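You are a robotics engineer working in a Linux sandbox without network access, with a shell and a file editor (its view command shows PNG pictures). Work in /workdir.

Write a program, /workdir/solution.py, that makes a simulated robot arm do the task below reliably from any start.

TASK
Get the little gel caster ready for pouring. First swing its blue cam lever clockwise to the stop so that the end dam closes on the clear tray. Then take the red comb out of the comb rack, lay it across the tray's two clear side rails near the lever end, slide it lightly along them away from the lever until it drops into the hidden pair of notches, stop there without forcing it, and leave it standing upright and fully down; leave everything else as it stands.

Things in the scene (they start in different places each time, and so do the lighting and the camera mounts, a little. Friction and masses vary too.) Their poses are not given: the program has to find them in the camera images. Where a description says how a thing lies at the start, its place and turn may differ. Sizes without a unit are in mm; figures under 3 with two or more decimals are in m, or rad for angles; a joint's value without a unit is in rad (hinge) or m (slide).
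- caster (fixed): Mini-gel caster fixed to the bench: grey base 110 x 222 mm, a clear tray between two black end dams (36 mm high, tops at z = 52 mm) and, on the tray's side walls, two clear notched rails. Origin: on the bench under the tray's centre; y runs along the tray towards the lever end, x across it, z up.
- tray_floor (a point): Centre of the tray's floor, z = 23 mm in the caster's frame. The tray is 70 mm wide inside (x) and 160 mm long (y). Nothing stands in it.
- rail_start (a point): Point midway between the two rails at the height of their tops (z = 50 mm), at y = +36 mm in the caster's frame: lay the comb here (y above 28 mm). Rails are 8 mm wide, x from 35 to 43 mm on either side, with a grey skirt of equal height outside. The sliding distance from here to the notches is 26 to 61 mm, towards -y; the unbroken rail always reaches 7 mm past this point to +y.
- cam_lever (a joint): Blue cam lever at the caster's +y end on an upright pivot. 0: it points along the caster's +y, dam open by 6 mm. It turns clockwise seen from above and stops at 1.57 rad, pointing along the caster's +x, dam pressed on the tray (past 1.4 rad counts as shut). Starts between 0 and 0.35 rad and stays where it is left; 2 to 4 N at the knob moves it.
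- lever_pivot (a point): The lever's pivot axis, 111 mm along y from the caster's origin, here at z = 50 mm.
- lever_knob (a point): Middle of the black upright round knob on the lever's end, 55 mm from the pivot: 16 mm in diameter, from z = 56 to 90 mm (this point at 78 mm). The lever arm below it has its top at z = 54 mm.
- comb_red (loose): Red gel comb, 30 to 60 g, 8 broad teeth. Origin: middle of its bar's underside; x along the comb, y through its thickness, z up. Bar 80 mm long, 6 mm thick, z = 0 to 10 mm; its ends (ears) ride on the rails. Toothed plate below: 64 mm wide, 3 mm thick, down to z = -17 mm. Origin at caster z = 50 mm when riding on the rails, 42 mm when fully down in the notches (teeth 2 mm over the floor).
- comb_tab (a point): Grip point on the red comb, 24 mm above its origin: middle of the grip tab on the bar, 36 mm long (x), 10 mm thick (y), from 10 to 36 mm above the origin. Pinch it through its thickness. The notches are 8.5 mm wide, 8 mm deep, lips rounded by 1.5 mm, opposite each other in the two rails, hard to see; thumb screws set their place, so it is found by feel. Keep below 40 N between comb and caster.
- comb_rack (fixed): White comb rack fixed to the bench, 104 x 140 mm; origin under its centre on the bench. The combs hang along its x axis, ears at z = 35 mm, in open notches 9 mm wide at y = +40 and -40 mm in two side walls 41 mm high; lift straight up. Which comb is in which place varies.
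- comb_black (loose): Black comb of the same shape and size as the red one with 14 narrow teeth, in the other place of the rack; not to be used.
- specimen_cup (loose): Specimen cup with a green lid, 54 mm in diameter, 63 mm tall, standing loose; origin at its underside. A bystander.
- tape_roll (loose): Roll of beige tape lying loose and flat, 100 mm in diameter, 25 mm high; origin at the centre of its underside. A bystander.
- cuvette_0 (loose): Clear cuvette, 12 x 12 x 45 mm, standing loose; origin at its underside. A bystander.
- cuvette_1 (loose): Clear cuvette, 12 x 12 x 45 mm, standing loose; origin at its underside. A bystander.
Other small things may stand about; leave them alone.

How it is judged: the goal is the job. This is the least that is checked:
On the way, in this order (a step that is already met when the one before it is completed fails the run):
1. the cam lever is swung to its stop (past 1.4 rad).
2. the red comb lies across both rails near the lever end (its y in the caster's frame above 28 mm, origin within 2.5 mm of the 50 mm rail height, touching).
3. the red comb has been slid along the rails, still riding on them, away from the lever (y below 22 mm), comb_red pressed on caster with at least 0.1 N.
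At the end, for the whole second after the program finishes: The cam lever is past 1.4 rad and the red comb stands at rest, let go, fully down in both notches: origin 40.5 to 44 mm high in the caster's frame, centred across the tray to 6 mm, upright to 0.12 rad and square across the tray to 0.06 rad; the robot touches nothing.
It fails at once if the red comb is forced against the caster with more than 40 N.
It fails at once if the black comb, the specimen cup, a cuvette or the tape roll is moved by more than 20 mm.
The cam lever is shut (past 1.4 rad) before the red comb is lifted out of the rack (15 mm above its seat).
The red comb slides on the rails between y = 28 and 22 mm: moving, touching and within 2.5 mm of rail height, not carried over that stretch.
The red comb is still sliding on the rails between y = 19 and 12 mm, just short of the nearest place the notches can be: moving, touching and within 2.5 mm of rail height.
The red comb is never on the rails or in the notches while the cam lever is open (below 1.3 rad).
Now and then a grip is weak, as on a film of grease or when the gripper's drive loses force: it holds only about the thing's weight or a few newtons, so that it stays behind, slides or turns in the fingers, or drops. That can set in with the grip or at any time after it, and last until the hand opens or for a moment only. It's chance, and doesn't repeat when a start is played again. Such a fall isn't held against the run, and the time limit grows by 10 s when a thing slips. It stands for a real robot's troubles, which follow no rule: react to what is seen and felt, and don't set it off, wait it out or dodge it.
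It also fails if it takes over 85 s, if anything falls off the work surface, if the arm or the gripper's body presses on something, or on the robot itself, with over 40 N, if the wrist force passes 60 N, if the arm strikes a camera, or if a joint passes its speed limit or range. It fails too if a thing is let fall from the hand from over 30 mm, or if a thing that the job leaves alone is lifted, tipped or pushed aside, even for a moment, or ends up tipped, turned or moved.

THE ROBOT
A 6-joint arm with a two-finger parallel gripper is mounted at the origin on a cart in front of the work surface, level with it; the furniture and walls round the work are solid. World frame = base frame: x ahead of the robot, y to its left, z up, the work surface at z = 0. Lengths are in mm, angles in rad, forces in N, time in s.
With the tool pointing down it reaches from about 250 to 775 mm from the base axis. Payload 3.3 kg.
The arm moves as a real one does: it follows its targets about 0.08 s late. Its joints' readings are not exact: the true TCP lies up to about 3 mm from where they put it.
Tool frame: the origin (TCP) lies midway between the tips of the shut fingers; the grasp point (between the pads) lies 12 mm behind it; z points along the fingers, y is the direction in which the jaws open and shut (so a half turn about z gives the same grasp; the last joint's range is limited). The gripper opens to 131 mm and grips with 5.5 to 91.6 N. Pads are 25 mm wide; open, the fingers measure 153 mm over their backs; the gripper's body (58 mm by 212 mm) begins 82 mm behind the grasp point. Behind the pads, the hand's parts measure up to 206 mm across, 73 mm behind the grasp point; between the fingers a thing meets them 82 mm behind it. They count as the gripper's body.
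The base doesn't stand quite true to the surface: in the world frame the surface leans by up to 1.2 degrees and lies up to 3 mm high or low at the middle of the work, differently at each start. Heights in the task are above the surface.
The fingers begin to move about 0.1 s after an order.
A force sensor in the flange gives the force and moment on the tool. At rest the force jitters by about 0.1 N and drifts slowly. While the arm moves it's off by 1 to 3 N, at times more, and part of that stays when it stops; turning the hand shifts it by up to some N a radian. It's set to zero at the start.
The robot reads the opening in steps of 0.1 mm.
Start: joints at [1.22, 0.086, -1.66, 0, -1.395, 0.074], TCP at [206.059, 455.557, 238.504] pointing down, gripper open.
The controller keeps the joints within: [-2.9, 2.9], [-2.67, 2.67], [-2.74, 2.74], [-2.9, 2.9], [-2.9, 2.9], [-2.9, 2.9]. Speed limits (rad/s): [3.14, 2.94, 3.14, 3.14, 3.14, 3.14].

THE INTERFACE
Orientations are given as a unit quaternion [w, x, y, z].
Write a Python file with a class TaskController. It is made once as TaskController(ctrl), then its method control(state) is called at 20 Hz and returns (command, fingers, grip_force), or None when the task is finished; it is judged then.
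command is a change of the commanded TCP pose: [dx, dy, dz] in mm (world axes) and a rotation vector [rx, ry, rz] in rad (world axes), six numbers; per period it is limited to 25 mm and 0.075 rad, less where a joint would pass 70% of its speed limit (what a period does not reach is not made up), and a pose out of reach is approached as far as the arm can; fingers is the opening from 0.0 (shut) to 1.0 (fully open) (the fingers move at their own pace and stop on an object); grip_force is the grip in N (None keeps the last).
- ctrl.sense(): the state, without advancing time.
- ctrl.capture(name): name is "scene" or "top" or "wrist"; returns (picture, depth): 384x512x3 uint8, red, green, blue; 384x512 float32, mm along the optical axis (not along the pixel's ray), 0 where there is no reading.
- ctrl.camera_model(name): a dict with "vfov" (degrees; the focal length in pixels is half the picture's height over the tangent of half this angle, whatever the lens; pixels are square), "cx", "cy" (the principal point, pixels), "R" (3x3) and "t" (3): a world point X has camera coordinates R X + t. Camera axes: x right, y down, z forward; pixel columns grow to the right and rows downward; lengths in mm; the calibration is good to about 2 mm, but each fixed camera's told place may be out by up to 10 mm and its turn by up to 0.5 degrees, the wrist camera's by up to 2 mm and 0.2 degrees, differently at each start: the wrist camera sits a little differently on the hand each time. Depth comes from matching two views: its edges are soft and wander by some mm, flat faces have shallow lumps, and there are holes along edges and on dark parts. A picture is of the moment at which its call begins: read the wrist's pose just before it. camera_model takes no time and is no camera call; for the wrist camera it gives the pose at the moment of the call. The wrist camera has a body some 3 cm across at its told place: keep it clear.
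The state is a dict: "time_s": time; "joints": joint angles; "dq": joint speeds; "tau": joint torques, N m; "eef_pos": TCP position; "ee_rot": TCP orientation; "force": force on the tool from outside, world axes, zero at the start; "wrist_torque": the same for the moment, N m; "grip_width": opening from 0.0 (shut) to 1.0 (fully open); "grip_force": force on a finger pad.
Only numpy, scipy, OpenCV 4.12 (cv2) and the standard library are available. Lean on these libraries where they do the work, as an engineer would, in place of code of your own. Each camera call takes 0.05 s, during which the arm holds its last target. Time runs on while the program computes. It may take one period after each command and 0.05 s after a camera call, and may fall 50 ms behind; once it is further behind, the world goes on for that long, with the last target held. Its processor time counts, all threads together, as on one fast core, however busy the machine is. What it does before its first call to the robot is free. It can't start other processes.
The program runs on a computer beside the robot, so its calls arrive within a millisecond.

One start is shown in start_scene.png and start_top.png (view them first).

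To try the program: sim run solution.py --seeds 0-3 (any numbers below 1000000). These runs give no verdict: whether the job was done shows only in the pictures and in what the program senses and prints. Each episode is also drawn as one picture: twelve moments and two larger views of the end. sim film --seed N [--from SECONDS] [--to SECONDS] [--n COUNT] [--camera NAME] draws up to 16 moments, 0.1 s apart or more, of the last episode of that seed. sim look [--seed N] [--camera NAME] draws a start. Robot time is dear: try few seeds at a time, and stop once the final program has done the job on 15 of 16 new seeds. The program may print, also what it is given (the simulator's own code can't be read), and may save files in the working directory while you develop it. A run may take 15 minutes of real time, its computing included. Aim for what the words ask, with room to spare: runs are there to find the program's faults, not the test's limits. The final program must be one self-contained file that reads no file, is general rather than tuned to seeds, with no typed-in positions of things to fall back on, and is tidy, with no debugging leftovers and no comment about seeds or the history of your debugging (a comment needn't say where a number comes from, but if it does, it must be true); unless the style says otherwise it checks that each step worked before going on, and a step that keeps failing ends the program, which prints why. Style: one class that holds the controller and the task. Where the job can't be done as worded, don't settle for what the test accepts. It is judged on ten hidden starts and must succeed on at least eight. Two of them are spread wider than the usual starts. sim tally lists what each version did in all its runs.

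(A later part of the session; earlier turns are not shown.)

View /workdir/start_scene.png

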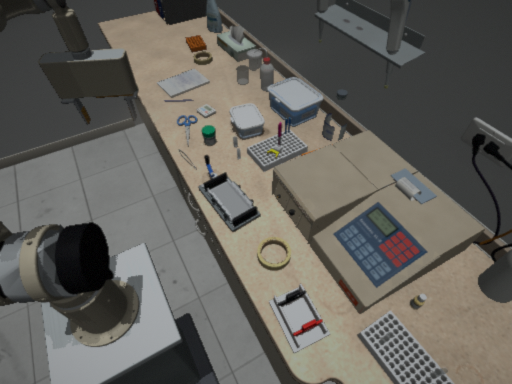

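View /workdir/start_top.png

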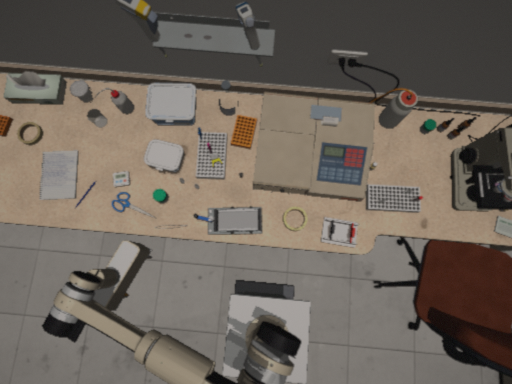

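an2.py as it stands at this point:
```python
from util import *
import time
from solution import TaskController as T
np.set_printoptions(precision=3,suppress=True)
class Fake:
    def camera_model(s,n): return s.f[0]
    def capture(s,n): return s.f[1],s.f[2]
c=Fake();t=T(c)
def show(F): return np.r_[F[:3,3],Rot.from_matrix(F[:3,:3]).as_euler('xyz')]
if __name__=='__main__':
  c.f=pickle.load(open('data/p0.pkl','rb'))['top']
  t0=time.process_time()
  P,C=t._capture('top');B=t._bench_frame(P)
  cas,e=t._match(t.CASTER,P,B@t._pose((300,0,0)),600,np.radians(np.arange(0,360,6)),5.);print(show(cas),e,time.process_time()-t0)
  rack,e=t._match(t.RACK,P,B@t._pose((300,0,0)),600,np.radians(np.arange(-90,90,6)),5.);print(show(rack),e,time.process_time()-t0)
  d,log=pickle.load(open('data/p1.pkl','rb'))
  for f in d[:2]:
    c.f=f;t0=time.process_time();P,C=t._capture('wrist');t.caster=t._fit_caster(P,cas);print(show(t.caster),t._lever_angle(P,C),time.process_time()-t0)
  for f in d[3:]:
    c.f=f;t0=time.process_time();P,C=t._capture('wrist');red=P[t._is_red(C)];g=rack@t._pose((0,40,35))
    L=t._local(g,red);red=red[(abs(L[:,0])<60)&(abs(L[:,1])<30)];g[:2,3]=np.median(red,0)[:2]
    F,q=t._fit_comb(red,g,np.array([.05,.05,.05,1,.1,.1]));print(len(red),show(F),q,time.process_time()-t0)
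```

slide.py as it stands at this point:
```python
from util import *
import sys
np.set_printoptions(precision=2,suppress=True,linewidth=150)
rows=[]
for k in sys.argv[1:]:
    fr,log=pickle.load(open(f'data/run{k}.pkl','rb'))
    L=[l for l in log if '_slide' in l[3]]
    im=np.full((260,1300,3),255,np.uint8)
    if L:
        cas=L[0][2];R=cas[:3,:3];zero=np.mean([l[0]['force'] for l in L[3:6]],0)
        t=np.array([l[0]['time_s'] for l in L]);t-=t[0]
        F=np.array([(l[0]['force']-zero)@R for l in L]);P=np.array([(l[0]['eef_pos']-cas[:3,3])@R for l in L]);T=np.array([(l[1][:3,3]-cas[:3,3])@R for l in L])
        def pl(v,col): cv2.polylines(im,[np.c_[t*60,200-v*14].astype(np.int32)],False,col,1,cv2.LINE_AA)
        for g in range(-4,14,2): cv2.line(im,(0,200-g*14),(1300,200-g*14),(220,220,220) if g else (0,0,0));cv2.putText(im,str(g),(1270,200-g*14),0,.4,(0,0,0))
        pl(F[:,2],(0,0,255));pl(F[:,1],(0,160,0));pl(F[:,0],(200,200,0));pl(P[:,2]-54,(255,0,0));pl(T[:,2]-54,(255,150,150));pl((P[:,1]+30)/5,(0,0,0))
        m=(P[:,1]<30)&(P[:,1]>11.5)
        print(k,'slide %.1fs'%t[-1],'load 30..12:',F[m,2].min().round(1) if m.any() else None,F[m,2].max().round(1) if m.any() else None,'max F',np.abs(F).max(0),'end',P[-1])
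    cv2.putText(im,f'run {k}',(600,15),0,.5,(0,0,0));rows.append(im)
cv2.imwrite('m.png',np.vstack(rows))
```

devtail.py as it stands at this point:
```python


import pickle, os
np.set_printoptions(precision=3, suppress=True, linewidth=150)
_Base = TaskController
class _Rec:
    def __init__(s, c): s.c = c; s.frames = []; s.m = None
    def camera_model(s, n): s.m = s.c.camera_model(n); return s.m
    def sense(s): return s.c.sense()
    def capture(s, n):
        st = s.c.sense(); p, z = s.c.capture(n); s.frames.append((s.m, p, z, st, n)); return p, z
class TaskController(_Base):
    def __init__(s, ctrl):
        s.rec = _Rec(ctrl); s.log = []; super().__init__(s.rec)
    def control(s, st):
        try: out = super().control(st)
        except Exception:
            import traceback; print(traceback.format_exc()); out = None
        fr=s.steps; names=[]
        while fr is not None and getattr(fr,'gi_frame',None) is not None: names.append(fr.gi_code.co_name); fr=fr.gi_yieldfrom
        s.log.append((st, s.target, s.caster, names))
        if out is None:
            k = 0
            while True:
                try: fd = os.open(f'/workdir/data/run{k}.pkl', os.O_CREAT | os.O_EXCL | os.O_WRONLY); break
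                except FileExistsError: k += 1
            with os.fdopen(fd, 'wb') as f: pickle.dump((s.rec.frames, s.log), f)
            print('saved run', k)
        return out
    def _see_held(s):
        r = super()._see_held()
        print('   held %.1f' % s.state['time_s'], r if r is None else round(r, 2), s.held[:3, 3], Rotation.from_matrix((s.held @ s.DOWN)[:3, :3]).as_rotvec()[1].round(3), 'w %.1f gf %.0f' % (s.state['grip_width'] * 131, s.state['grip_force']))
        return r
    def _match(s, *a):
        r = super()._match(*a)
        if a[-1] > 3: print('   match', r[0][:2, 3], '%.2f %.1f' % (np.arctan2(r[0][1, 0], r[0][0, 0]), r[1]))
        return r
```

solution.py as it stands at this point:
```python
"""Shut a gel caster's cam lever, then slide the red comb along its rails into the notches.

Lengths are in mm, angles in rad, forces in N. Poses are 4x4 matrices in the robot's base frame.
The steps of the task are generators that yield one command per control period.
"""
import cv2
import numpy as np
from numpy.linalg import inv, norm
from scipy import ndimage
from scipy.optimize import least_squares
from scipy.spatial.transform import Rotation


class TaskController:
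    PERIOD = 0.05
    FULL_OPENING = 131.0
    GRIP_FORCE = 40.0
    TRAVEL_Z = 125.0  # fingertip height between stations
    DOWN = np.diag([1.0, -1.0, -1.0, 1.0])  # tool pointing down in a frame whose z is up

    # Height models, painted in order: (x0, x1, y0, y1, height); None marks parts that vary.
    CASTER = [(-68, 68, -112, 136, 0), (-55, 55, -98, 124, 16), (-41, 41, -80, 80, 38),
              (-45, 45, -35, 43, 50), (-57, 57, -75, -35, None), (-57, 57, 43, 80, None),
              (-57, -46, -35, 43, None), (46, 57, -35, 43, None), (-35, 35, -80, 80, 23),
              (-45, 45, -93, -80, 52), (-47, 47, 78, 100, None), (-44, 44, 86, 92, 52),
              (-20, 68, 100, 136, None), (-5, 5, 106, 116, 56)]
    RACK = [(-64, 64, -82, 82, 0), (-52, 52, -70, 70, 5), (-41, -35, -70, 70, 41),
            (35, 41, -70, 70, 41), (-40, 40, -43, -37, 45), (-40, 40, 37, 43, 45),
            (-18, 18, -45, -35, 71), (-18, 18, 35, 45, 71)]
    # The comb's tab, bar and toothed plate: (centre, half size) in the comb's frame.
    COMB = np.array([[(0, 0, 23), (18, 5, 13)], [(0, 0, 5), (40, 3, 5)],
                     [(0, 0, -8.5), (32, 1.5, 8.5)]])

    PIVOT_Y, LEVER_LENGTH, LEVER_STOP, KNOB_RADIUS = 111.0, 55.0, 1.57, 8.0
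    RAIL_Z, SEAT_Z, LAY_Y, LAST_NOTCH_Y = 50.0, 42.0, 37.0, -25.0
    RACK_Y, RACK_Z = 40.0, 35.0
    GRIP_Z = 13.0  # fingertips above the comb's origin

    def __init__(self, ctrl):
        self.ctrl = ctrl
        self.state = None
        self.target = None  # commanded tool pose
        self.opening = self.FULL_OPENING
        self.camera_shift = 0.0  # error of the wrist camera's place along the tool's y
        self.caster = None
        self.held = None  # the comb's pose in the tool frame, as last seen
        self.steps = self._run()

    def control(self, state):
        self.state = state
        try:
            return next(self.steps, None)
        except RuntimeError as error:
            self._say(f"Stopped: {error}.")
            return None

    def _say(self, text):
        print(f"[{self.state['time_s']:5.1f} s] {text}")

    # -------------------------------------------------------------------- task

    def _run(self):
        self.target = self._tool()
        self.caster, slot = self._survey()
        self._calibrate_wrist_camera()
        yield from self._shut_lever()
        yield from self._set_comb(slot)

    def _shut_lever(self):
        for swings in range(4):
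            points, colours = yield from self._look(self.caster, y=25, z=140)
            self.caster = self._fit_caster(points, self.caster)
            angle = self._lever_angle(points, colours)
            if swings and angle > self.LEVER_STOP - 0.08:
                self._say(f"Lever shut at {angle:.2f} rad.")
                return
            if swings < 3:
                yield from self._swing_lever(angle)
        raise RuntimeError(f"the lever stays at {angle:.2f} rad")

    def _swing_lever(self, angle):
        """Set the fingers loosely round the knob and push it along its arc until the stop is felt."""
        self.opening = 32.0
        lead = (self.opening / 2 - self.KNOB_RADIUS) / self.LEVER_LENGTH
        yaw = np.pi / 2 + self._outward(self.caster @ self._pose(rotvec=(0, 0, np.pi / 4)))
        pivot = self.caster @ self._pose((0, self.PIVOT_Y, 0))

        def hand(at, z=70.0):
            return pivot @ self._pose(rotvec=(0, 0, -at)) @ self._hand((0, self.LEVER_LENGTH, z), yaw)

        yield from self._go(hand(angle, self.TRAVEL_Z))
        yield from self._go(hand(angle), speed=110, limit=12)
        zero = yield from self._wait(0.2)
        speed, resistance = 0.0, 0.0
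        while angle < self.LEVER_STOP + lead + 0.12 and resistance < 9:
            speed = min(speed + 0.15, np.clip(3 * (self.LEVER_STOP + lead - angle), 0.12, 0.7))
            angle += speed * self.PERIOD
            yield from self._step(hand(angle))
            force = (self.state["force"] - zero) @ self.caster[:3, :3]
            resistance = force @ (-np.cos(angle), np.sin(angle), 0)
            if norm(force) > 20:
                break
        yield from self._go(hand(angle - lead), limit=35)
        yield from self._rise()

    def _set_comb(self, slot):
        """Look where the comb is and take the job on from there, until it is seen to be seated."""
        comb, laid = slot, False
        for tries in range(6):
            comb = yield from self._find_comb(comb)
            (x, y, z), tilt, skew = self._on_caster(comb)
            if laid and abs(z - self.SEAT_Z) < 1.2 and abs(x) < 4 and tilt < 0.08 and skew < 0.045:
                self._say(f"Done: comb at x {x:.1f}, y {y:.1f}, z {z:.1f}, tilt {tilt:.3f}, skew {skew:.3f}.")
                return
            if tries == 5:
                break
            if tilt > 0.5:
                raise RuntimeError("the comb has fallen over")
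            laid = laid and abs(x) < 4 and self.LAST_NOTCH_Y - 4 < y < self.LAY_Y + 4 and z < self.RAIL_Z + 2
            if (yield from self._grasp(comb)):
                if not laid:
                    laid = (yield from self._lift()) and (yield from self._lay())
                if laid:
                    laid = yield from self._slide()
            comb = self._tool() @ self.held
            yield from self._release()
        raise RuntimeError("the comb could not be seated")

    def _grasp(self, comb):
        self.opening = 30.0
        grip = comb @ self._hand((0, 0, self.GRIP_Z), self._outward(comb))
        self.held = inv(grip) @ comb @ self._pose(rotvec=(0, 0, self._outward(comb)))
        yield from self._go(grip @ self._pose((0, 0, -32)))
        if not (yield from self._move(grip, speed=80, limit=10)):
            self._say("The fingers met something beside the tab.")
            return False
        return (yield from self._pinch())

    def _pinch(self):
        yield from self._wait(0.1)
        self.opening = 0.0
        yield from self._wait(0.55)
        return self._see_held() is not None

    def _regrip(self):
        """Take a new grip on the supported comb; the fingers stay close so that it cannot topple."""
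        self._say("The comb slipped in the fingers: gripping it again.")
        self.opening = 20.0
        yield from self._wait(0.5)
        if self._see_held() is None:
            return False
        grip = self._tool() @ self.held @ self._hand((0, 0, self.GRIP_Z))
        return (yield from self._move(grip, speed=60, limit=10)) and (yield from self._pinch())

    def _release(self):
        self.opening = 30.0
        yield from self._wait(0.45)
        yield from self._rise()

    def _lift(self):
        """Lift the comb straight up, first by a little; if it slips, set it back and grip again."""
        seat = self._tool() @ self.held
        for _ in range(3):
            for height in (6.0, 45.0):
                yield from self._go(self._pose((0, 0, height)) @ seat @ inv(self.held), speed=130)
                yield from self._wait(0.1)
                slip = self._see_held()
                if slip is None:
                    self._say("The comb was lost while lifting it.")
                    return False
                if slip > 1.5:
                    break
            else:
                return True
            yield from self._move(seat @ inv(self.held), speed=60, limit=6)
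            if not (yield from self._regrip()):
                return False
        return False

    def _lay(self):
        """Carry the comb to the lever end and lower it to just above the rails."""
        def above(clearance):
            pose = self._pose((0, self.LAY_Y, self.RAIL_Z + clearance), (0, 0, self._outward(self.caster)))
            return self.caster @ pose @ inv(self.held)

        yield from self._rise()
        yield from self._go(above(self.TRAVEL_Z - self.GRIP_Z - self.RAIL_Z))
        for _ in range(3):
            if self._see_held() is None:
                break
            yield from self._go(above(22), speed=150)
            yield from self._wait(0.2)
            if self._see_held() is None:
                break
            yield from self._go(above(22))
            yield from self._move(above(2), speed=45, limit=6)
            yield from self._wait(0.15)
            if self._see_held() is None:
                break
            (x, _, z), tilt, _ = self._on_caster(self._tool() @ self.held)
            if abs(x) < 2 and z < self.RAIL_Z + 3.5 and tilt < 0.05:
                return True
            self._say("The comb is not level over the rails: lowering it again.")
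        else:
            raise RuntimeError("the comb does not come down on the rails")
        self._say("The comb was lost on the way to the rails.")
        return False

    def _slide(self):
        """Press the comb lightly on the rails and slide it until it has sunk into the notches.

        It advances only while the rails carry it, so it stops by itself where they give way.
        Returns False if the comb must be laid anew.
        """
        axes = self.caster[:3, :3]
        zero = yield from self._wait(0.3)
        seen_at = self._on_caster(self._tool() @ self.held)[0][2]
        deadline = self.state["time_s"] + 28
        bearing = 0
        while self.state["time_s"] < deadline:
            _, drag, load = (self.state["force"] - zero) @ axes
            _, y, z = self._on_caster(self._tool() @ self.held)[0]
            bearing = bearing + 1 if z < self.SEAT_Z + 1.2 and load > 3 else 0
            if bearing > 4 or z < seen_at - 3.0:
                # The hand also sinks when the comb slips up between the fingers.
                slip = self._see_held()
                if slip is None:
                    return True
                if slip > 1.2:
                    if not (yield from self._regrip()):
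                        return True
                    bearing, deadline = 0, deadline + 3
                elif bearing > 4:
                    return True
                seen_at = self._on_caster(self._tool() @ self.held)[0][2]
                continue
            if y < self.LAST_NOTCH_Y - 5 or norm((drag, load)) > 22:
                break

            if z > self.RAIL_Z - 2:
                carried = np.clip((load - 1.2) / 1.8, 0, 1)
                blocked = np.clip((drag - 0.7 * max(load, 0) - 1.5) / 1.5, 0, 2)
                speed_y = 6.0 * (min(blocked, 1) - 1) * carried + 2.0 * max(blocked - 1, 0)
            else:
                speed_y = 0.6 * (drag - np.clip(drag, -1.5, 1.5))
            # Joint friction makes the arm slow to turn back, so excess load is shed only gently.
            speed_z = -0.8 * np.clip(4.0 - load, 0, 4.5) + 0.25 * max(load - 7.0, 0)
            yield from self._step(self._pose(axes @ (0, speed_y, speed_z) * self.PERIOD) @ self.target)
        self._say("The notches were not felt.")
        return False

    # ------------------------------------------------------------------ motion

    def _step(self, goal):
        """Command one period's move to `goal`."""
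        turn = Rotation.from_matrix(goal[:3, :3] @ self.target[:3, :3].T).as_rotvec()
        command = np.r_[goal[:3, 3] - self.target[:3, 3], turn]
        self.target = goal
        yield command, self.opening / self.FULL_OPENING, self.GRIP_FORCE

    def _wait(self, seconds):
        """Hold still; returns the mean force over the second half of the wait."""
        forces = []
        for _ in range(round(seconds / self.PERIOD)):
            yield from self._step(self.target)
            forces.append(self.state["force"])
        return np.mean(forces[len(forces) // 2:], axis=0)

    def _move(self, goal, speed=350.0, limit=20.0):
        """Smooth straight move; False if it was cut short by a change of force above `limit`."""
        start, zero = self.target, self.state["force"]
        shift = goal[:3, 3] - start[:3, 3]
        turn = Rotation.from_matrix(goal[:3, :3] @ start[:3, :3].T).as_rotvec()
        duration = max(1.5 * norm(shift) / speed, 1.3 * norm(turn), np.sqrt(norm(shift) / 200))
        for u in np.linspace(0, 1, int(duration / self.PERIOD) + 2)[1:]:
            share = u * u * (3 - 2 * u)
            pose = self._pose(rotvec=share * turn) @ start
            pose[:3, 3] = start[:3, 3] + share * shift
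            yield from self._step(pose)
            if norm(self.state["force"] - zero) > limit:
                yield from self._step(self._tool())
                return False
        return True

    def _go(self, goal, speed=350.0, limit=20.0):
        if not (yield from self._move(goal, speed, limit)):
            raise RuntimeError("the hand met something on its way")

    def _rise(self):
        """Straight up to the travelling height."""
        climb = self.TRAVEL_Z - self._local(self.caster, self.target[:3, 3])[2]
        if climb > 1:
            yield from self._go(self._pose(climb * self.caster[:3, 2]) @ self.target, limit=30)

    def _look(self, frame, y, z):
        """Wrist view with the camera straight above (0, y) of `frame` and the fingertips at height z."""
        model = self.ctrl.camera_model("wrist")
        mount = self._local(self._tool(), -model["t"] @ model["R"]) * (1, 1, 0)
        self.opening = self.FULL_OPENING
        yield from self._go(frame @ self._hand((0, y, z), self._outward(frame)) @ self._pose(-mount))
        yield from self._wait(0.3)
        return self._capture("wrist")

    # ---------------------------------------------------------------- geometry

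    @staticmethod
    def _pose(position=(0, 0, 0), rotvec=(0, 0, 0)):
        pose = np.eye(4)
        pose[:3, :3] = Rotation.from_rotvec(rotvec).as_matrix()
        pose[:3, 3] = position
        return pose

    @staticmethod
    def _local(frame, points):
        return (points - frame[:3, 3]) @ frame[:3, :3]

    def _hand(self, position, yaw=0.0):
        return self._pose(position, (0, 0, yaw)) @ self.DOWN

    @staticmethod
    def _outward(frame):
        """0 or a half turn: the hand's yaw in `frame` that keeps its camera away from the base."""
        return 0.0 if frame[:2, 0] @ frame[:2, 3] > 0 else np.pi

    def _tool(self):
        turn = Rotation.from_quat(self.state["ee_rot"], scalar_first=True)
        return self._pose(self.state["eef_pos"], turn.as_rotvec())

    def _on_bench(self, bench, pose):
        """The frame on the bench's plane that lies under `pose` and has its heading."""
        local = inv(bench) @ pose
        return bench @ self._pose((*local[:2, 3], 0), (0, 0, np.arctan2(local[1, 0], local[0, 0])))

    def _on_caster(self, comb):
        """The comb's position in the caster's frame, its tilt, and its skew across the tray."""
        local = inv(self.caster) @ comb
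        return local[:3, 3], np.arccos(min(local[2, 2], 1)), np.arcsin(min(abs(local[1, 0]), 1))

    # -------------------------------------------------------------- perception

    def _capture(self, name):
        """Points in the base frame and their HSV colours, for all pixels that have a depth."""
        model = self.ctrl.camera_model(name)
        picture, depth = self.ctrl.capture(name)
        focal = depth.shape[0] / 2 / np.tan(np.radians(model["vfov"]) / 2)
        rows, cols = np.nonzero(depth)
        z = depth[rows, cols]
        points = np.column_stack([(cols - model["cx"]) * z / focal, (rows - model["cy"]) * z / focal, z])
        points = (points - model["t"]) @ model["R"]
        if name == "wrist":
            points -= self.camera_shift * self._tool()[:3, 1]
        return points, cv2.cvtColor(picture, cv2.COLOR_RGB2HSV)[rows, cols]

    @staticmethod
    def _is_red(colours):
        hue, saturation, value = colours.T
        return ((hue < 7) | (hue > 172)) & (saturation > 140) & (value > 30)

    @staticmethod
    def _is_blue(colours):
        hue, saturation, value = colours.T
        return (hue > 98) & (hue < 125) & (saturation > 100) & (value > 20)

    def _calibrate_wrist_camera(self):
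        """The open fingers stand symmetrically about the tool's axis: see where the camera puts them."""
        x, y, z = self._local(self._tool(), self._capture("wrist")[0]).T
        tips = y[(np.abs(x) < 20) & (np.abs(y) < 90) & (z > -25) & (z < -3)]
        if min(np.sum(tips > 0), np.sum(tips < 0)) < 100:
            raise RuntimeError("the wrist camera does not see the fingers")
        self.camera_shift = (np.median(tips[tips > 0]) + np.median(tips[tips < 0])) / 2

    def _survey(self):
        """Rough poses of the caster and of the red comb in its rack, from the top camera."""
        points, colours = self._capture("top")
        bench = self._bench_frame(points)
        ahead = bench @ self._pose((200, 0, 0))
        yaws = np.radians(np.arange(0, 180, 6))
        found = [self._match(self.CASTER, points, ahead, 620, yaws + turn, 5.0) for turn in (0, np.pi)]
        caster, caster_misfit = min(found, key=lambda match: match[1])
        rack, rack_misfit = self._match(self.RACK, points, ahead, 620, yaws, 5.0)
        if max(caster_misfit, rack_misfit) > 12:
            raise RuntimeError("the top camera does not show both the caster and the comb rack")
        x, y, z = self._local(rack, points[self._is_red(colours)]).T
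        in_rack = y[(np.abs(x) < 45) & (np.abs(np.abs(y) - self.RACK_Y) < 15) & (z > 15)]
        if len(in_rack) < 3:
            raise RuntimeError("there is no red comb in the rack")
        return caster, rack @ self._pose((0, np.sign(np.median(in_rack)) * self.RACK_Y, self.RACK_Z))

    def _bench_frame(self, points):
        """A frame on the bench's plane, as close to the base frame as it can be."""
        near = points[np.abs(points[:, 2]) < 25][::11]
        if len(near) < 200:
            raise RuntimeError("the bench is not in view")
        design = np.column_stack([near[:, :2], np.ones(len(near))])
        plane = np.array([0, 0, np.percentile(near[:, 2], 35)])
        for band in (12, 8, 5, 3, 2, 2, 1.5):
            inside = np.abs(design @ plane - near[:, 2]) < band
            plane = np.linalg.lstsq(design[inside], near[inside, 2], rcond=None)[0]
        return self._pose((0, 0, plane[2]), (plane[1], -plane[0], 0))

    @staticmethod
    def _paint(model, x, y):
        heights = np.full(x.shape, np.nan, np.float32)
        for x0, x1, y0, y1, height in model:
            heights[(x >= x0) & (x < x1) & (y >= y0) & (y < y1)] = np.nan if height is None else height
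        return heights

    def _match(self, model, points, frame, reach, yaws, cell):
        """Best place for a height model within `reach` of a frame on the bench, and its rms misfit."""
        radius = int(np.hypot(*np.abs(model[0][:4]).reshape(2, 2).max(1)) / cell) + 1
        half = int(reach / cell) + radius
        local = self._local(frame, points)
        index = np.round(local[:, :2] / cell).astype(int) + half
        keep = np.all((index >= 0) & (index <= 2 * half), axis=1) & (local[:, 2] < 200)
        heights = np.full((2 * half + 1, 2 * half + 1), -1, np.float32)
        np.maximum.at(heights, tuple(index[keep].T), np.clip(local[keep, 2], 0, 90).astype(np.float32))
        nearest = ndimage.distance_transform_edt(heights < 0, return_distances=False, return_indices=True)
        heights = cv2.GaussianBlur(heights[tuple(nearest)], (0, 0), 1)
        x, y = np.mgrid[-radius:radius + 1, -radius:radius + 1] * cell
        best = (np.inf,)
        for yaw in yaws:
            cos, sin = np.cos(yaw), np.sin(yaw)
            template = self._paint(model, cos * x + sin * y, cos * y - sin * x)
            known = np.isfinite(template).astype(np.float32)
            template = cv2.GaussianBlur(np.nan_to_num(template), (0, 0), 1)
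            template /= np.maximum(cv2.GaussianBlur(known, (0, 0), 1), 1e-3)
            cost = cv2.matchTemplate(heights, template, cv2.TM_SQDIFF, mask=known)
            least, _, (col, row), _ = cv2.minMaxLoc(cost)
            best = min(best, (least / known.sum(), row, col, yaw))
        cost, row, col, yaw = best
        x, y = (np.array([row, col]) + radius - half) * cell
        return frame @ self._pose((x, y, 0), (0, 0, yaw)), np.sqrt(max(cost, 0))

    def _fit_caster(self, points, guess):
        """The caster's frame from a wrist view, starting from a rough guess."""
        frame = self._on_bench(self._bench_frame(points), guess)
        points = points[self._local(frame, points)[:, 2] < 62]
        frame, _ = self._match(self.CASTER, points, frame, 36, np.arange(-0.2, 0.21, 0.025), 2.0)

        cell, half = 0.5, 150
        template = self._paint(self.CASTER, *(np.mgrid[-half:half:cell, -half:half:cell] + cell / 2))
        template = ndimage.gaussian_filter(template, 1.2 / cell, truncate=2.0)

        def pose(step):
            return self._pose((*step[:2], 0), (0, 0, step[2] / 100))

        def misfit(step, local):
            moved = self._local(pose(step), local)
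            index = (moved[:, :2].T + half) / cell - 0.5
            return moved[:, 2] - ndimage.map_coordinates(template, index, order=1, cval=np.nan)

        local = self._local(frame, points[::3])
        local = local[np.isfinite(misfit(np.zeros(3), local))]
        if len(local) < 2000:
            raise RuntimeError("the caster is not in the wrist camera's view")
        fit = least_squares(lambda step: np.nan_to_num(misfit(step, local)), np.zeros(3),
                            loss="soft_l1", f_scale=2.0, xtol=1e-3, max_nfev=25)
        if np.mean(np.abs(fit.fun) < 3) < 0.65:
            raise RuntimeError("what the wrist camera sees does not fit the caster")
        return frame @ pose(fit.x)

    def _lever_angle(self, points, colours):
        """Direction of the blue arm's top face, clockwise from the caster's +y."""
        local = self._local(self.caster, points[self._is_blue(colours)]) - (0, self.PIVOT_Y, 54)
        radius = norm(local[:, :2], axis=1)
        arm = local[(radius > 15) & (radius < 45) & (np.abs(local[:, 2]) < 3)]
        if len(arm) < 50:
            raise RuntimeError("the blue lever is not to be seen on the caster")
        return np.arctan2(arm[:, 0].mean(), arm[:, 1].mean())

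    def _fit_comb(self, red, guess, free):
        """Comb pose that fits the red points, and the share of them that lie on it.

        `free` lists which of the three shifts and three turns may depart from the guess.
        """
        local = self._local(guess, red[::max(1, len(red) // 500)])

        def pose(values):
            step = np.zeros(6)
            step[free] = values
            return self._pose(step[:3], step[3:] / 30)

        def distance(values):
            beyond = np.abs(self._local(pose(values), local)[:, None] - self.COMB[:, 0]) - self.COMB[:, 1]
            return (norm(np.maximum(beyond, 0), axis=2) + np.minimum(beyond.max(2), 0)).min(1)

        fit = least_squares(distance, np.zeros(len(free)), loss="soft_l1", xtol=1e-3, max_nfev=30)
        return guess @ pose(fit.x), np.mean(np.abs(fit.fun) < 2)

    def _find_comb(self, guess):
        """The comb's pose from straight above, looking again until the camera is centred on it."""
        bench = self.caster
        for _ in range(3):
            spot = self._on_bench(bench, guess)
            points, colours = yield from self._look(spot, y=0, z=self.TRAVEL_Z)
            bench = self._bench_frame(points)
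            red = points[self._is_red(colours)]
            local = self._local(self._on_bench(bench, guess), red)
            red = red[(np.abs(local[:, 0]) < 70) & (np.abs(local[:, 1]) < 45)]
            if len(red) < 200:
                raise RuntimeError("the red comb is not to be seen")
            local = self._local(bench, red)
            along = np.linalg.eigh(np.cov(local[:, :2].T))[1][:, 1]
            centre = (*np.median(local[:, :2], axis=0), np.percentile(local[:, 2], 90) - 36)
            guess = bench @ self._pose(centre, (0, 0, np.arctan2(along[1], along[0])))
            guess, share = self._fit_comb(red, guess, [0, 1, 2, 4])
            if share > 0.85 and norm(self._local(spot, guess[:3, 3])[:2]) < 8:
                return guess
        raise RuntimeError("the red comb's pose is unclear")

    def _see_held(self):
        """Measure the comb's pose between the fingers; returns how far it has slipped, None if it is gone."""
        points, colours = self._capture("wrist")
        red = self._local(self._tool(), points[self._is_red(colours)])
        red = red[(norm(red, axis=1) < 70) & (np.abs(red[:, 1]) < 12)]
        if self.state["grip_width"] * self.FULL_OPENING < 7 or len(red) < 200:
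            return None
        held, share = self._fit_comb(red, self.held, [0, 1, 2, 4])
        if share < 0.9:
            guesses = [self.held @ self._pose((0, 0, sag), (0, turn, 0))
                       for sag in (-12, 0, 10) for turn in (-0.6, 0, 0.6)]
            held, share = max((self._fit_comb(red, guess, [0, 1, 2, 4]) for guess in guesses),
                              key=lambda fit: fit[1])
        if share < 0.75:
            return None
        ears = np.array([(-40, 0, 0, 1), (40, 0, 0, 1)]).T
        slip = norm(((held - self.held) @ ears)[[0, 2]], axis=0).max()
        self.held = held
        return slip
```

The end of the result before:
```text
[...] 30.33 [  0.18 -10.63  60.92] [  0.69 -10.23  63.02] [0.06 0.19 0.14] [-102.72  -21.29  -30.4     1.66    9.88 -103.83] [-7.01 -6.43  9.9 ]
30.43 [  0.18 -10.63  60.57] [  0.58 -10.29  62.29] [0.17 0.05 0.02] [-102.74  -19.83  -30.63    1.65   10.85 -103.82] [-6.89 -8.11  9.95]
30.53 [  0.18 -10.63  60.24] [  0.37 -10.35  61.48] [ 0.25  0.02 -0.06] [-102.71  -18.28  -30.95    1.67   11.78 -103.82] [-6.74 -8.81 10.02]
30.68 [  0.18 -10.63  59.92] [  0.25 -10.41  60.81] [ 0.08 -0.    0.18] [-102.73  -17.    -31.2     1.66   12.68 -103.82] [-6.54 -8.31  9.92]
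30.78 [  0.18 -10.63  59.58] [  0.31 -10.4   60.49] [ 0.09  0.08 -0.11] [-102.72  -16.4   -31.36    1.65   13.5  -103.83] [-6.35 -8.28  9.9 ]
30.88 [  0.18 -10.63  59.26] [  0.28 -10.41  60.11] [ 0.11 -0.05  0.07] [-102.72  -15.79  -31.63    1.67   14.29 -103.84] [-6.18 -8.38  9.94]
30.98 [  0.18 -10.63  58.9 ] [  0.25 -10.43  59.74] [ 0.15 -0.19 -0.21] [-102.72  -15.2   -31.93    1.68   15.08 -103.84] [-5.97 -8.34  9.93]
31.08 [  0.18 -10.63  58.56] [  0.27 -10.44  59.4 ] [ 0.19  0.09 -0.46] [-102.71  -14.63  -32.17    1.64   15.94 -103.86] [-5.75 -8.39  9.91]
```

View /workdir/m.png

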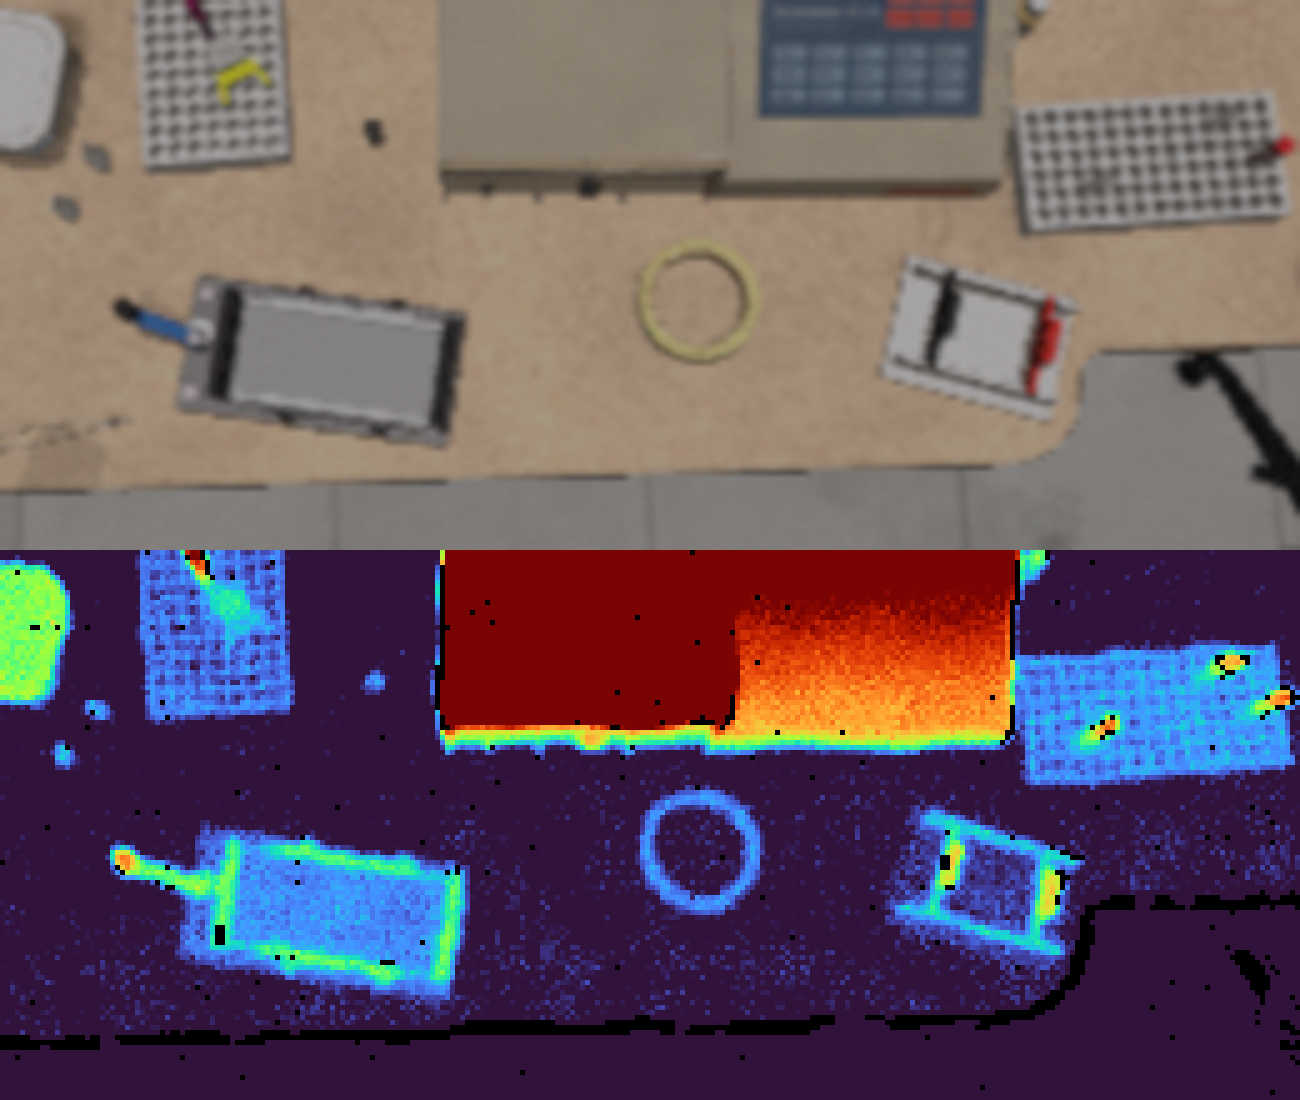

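```bash
cd /workdir; python3 - <<'E'
s=open('solution.py').read()
def rep(a,b):
    global s
    assert s.count(a)==1,a
    s=s.replace(a,b)
def between(a,b,new):
    global s
    i=s.index(a);j=s.index(b,i);s=s[:i]+new+s[j:]
between("    RACK = [","    # The comb's tab",'''    # The rack with both combs, about the place of one of them.
    RACK = [(-64, 64, -122, 42, 0), (-52, 52, -110, 30, 5), (-41, -35, -110, 30, 41),
            (35, 41, -110, 30, 41), (-40, 40, -83, -77, 45), (-40, 40, -3, 3, 45),
            (-18, 18, -85, -75, 71), (-18, 18, -5, 5, 71)]
''')
between("    def _survey","    def _bench_frame",'''    def _survey(self):
        """Rough poses of the caster and of the red comb in its rack, from the top camera."""
        points, colours = self._capture("top")
        bench = self._bench_frame(points)
        yaws = np.radians(np.arange(0, 360, 6))
        caster, misfit = self._match(self.CASTER, points, bench @ self._pose((200, 0, 0)), 620, yaws, 5.0)
        if misfit > 10:
            raise RuntimeError("the top camera does not show the caster")

        red = self._local(bench, points[self._is_red(colours)])
        red = red[(red[:, 2] > 15) & (red[:, 2] < 85) & (norm(red[:, :2], axis=1) < 800)]
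        places = [bench @ self._pose((*patch[:, :2].mean(0), 0)) for patch in self._patches(red, 12, 5)]
        slots = [self._match(self.RACK, points, place, 15, yaws, 5.0) for place in places]
        slot, misfit = min(slots, key=lambda match: match[1], default=(None, np.inf))
        if misfit > 13:
            raise RuntimeError("the top camera does not show a red comb in its rack")
        return caster, slot @ self._pose((0, 0, self.RACK_Z))

    @staticmethod
    def _patches(points, cell, least):
        """Split points into groups that hang together when seen from above, the largest first."""
        if len(points) < least:
            return []
        index = tuple(((points[:, :2] - points[:, :2].min(0)) // cell).astype(int).T)
        taken = np.zeros(np.max(index, axis=1) + 1, bool)
        taken[index] = True
        labels = ndimage.label(taken, np.ones((3, 3)))[0][index]
        groups = [points[labels == label] for label in np.unique(labels)]
        return sorted((group for group in groups if len(group) >= least), key=len, reverse=True)

''')
rep("    RACK_Y, RACK_Z = 40.0, 35.0\n","    RACK_Z = 35.0\n")
open('solution.py','w').write(s)
E
cat > an5.py <<'E'
from an2 import *
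import glob,sys
class T2(T):
    def _match(s,*a):
        r=super()._match(*a);print('  ',r[0][:2,3].round(),'%.2f %.1f'%(np.arctan2(r[0][1,0],r[0][0,0]),r[1]),end=';');return r
t=T2(c)
for k in range(5):
    fr,log=pickle.load(open(f'data/run{k}.pkl','rb'))
    c.f=fr[0];t0=time.process_time();t._survey();print(time.process_time()-t0)
    if k==1: continue
    cas=log[-1][2]
    for f in fr[1:]:
        c.f=f;t.state=f[3];P,C=t._capture('wrist');x,y,z=t._local(cas,P).T
        m=(abs(x)<28)&(abs(y)<70)&(abs(z-23)<4);r=(abs(x-40)<3)&(abs(y-25)<15)&(abs(z-50)<4)
        if m.sum()>500: print('     ',t._local(cas,f[3]['eef_pos']).round(),m.sum(),np.median(z[m]).round(2),np.median(z[r]).round(2))
E
OMP_NUM_THREADS=1 python3 an5.py
```

```text
   [430. 215.] 0.21 5.1;   [  97. -708.] 2.30 25.3;   [ 474. -171.] -0.42 7.4;0.575290598
      [-75.  36. 147.] 10786 22.88 49.83
      [-69.  19. 131.] 11927 23.03 49.94
      [-1. 38. 89.] 11431 23.52 50.6
      [ 0. 38. 63.] 13464 23.63 50.61
      [  0. -10.  55.] 14227 23.83 50.8
      [-69. -12. 111.] 12528 23.22 50.13
   [435. 195.] -0.21 4.5;   [  88. -714.] 2.41 23.8;   [ 432. -369.] 2.83 8.1;0.592420631
   [455. 160.] -0.21 4.3;   [ 106. -712.] 2.41 25.7;   [ 476. -256.] -2.93 7.2;0.6456006219999999
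      [-59.  30. 150.] 10296 23.02 50.01
      [-68.  23. 142.] 11166 22.98 49.87
      [  1.  35. 126.] 9148 23.41 50.4
      [ 0. 36. 83.] 11769 23.53 50.52
      [ 1. 37. 65.] 13245 23.56 50.6
      [ 1.  2. 62.] 13420 23.56 50.59
      [ 1.  2. 59.] 13781 23.56 50.49
      [ 1.  2. 56.] 14113 23.59 50.56
      [ 1.  2. 55.] 14142 23.58 50.65
      [-68.   0. 126.] 11222 23.03 50.02
   [445.  50.] -0.10 4.2;   [  97. -720.] 2.30 24.9;   [ 449. -344.] -3.04 7.5;0.6532525799999997
      [-68.  27. 136.] 11449 23.02 50.05
      [-68.  24. 141.] 11108 23.01 50.06
      [ -2.  34. 126.] 9192 23.4 50.48
      [-1. 35. 83.] 11629 23.57 50.65
      [ 0. 37. 65.] 12774 23.68 50.78
      [  0. -10.  61.] 12709 23.82 50.94
      [  0. -10.  58.] 12861 23.85 50.86
      [  0. -11.  55.] 12894 23.87 50.89
      [-68. -13. 126.] 11197 23.23 50.32
   [440. 180.] 0.00 5.0;   [ 103. -723.] 2.41 25.0;   [ 469. -156.] 0.21 6.9;0.6244133740000004
      [-223.  276.  243.] 607 21.67 nan
      [-67.  19. 149.] 10553 22.98 50.02
      [-68.  24. 142.] 11150 22.99 50.13
      [ -1.  35. 126.] 9183 23.43 50.36
      [-1. 36. 83.] 11852 23.54 50.55
      [-0. 37. 64.] 13319 23.61 50.61
      [ 0. -8. 61.] 13580 23.78 50.85
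      [-0. -8. 58.] 13904 23.8 50.89
      [ 0. -8. 55.] 14004 23.83 50.86
      [-68. -10. 126.] 11080 23.16 50.16
numpy/_core/fromnumeric.py:3860: RuntimeWarning: Mean of empty slice.
  return _methods._mean(a, axis=axis, dtype=dtype,
numpy/_core/_methods.py:144: RuntimeWarning: invalid value encountered in scalar divide
  ret = ret.dtype.type(ret / rcount)
```

```bash
cd /workdir; cat > ed.py <<'E'
s=open('solution.py').read()
def rep(a,b):
    global s
    assert s.count(a)==1,(s.count(a),a)
    s=s.replace(a,b)
def between(a,b,new):
    global s
    i=s.index(a);j=s.index(b,i);s=s[:i]+new+s[j:]
def save(): open('solution.py','w').write(s)
E
python3 - <<'E'
from ed import *
rep("    RAIL_Z, SEAT_Z, LAY_Y, LAST_NOTCH_Y = 50.0, 42.0, 37.0, -25.0\n","    FLOOR_Z, RAIL_Z, SEAT_Z = 23.0, 50.0, 42.0\n    HOVER_Y, LAY_Y, LAST_NOTCH_Y = 44.0, 33.0, -25.0\n")
rep("y < self.LAY_Y + 4 and","y < self.HOVER_Y and")
between("    def _grasp","    def _release",'''    def _grasp(self, comb):
        self.opening = 30.0
        comb = comb @ self._pose(rotvec=(0, 0, self._outward(comb)))
        yield from self._go(comb @ self._hand((0, 0, self.GRIP_Z + 32)))
        return (yield from self._pinch(comb))

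    def _regrip(self):
        """Take a new grip on the supported comb; the fingers stay close so that it cannot topple."""
        self._say("The comb slipped in the fingers: gripping it again.")
        self.opening = 20.0
        yield from self._wait(0.5)
        return self._see_held() is not None and (yield from self._pinch(self._tool() @ self.held))

    def _pinch(self, comb):
        self.held = inv(self._hand((0, 0, self.GRIP_Z)))
        if not (yield from self._move(comb @ inv(self.held), speed=80, limit=10)):
            self._say("The fingers met something beside the tab.")
            return False
        yield from self._wait(0.1)
        self.opening = 0.0
        yield from self._wait(0.55)
        return self._see_held() is not None

''')
between("    def _lay","    # ------------------------------------------------------------------ motion",'''    def _lay(self):
        """Carry the comb to the lever end and lower it to just above the rails."""
        def above(clearance):
            pose = self._pose((0, self.HOVER_Y, self.RAIL_Z + clearance), (0, 0, self._outward(self.caster)))
            return self.caster @ pose @ inv(self.held)

        yield from self._rise()
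        yield from self._go(above(self.TRAVEL_Z - self.GRIP_Z - self.RAIL_Z))
        for _ in range(3):
            if self._see_held() is None:
                break
            yield from self._go(above(22), speed=150)
            yield from self._wait(0.2)
            if self._see_held() is None:
                break
            self._level_on_tray_floor()
            yield from self._go(above(22))
            yield from self._move(above(1.0), speed=45, limit=6)
            yield from self._wait(0.2)
            if self._see_held() is None:
                break
            (x, _, z), tilt, _ = self._on_caster(self._tool() @ self.held)
            if abs(x) < 2 and z < self.RAIL_Z + 3 and tilt < 0.05:
                return True
            self._say("The comb is not level over the rails: lowering it again.")
        else:
            raise RuntimeError("the comb does not come down on the rails")
        self._say("The comb was lost on the way to the rails.")
        return False

    def _slide(self):
        """Press the comb lightly on the rails and slide it until it has sunk into the notches.

        It touches down already moving, because the joints' friction would press it hard on the
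        rails if they had to turn back in contact. From there it advances only as long as the
        rails carry it, so it stops by itself where they give way.
        Returns False if the comb must be laid anew.
        """
        axes = self.caster[:3, :3]
        zero = yield from self._wait(0.25)
        _, y, seen_at = self._on_caster(self._tool() @ self.held)[0]
        aim = min(y, self.LAY_Y)  # where to go while nothing is felt
        deadline = self.state["time_s"] + 28
        bearing = 0
        while self.state["time_s"] < deadline:
            _, drag, load = (self.state["force"] - zero) @ axes
            _, y, z = self._on_caster(self._tool() @ self.held)[0]
            bearing = bearing + 1 if z < self.SEAT_Z + 1.5 and load > 2.5 else 0
            if bearing > 4 or z < seen_at - 3.5:
                # The hand also sinks when the comb slips up between the fingers.
                slip = self._see_held()
                if slip is None:
                    return True
                if slip > 1.2:
                    if not (yield from self._regrip()):
                        return True
                    zero = yield from self._relieve()
                    bearing, deadline = 0, deadline + 4
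                elif bearing > 4:
                    return True
                seen_at = self._on_caster(self._tool() @ self.held)[0][2]
                continue
            if y < self.LAST_NOTCH_Y - 5 or norm((drag, load)) > 25:
                break

            blocked = drag - 0.7 * max(load, 0) - 2.0
            if z < self.RAIL_Z - 1.5:
                speed_y = 0.8 * (drag - np.clip(drag, -1.5, 1.5))
            elif blocked > 0:
                speed_y, aim = min(blocked, 3.0), y + 0.6
            elif load > 1.5:
                speed_y, aim = -5.5, min(y - 2.4, self.LAY_Y)
            else:
                speed_y = np.clip(6 * (aim - self._on_caster(self.target @ self.held)[0][1]), -5.5, 3)
            gain = 0.22 if speed_y < -4 else 0.9
            speed_z = -gain * np.clip(3.5 - load, 0, 3.5) + 0.3 * max(load - 5.0, 0)
            yield from self._step(self._pose(axes @ (0, speed_y, speed_z) * self.PERIOD) @ self.target)
        self._say("The notches were not felt.")
        return False

''')
rep("                    zero = yield from self._relieve()\n","")
rep("    def _lever_angle",'''    def _level_on_tray_floor(self):
        """Correct the caster's height from close by: the arm sags differently here than where it looked."""
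        x, y, z = self._local(self.caster, self._capture("wrist")[0]).T
        floor = z[(np.abs(x) < 28) & (np.abs(y) < 70) & (np.abs(z - self.FLOOR_Z) < 4)]
        if len(floor) < 1000:
            raise RuntimeError("the tray's floor is not under the comb")
        self.caster = self.caster @ self._pose((0, 0, np.median(floor) - self.FLOOR_Z))

    def _lever_angle''')
rep("self._fit_comb(red, self.held, [0, 1, 2, 4])","self._fit_comb(red, self.held, [0, 2, 4])")
rep("self._fit_comb(red, guess, [0, 1, 2, 4]) for","self._fit_comb(red, guess, [0, 2, 4]) for")
rep("norm(((held - self.held) @ ears)[[0, 2]], axis=0)","norm((held - self.held) @ ears, axis=0)")
save()
E
sed -i "s/print('   held %.1f'/(r is None or r>0.6) and print('   held %.1f'/" devtail.py
cat solution.py devtail.py > dev.py; sim run dev.py --seeds 4,6-8 || sim run dev.py --seeds 6-9; python3 slide.py 5 6 7 8
```

View /workdir/m.png

```text
seed 4: ran (37.22 s, 0.52 s of it while the program computed)
  peaks (forces smoothed over 0.04 s; joint_speed as a share of its limit): {'wrist_N': 11.26, 'joint_speed': 0.35}
  printed:
       match [434.949 194.991] -0.21 4.5
       match [  87.585 -714.198] 2.41 23.8
       match [ 432.139 -369.026] 2.83 8.1
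    [ 10.2 s] Lever shut at 1.55 rad.
       held 15.2 1.01 [ 0.074  0.    12.143] -0.004 w 9.8 gf 40
    [ 35.9 s] Done: comb at x 0.4, y -9.5, z 41.3, tilt 0.004, skew 0.004.
    saved run 5
seed 6: ran (35.33 s, 0.53 s of it while the program computed)
  peaks (forces smoothed over 0.04 s; joint_speed as a share of its limit): {'wrist_N': 15.37, 'joint_speed': 0.34}
  printed:
       match [439.971 204.997] -0.00 5.0
       match [ 100.47  -726.804] 2.41 26.3
       match [ 435.023 -309.366] 2.83 7.2
    [  9.6 s] Lever shut at 1.56 rad.
       held 14.9 1.17 [-0.325  0.    12.09 ] -0.005 w 9.8 gf 40
    [ 34.0 s] Done: comb at x 0.2, y -1.4, z 41.5, tilt 0.001, skew 0.001.
    saved run 6
seed 7: ran (34.33 s, 0.47 s of it while the program computed)
  peaks (forces smoothed over 0.04 s; joint_speed as a share of its limit): {'wrist_N': 14.12, 'joint_speed': 0.34}
  printed:
       match [494.896 219.898] -0.10 4.7
       match [ 104.619 -721.89 ] 2.41 25.8
       match [ 472.051 -213.38 ] -0.10 7.6
    [ 10.7 s] Lever shut at 1.59 rad.
       held 15.7 1.0 [-0.318  0.    12.066] -0.0 w 9.8 gf 40
    [ 33.0 s] Done: comb at x 0.0, y 6.3, z 41.3, tilt 0.003, skew 0.003.
    saved run 7
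seed 8: ran (36.25 s, 0.45 s of it while the program computed)
  peaks (forces smoothed over 0.04 s; joint_speed as a share of its limit): {'wrist_N': 11.09, 'joint_speed': 0.3}
  printed:
       match [474.982 114.997] 0.10 4.6
       match [ 101.059 -720.512] 2.30 24.6
       match [ 414.049 -300.15 ] 3.04 7.3
    [  9.9 s] Lever shut at 1.60 rad.
       held 14.7 1.23 [-0.557  0.    12.256] -0.009 w 9.8 gf 40
    [ 34.9 s] Done: comb at x 0.5, y -9.6, z 41.5, tilt 0.004, skew 0.001.
    saved run 8
seed 4 drawn, picture: /workdir/pics/film_11_4.png
seed 6 drawn, picture: /workdir/pics/film_11_6.png
seed 7 drawn, picture: /workdir/pics/film_11_7.png
seed 8 drawn, picture: /workdir/pics/film_11_8.png
4 run
5 slide 12.8s load 30..12: 4.4 5.4 max F [1.31 2.35 5.55] end [ 0.23 -9.7  54.56]
6 slide 11.4s load 30..12: 4.7 5.7 max F [1.85 2.62 5.77] end [ 0.36 -1.25 54.27]
7 slide 9.9s load 30..12: 4.5 6.0 max F [0.96 1.84 6.02] end [ 0.41  6.6  54.18]
8 slide 12.9s load 30..12: 4.4 5.8 max F [0.81 1.86 5.81] end [ 0.7  -9.3  54.55]
```

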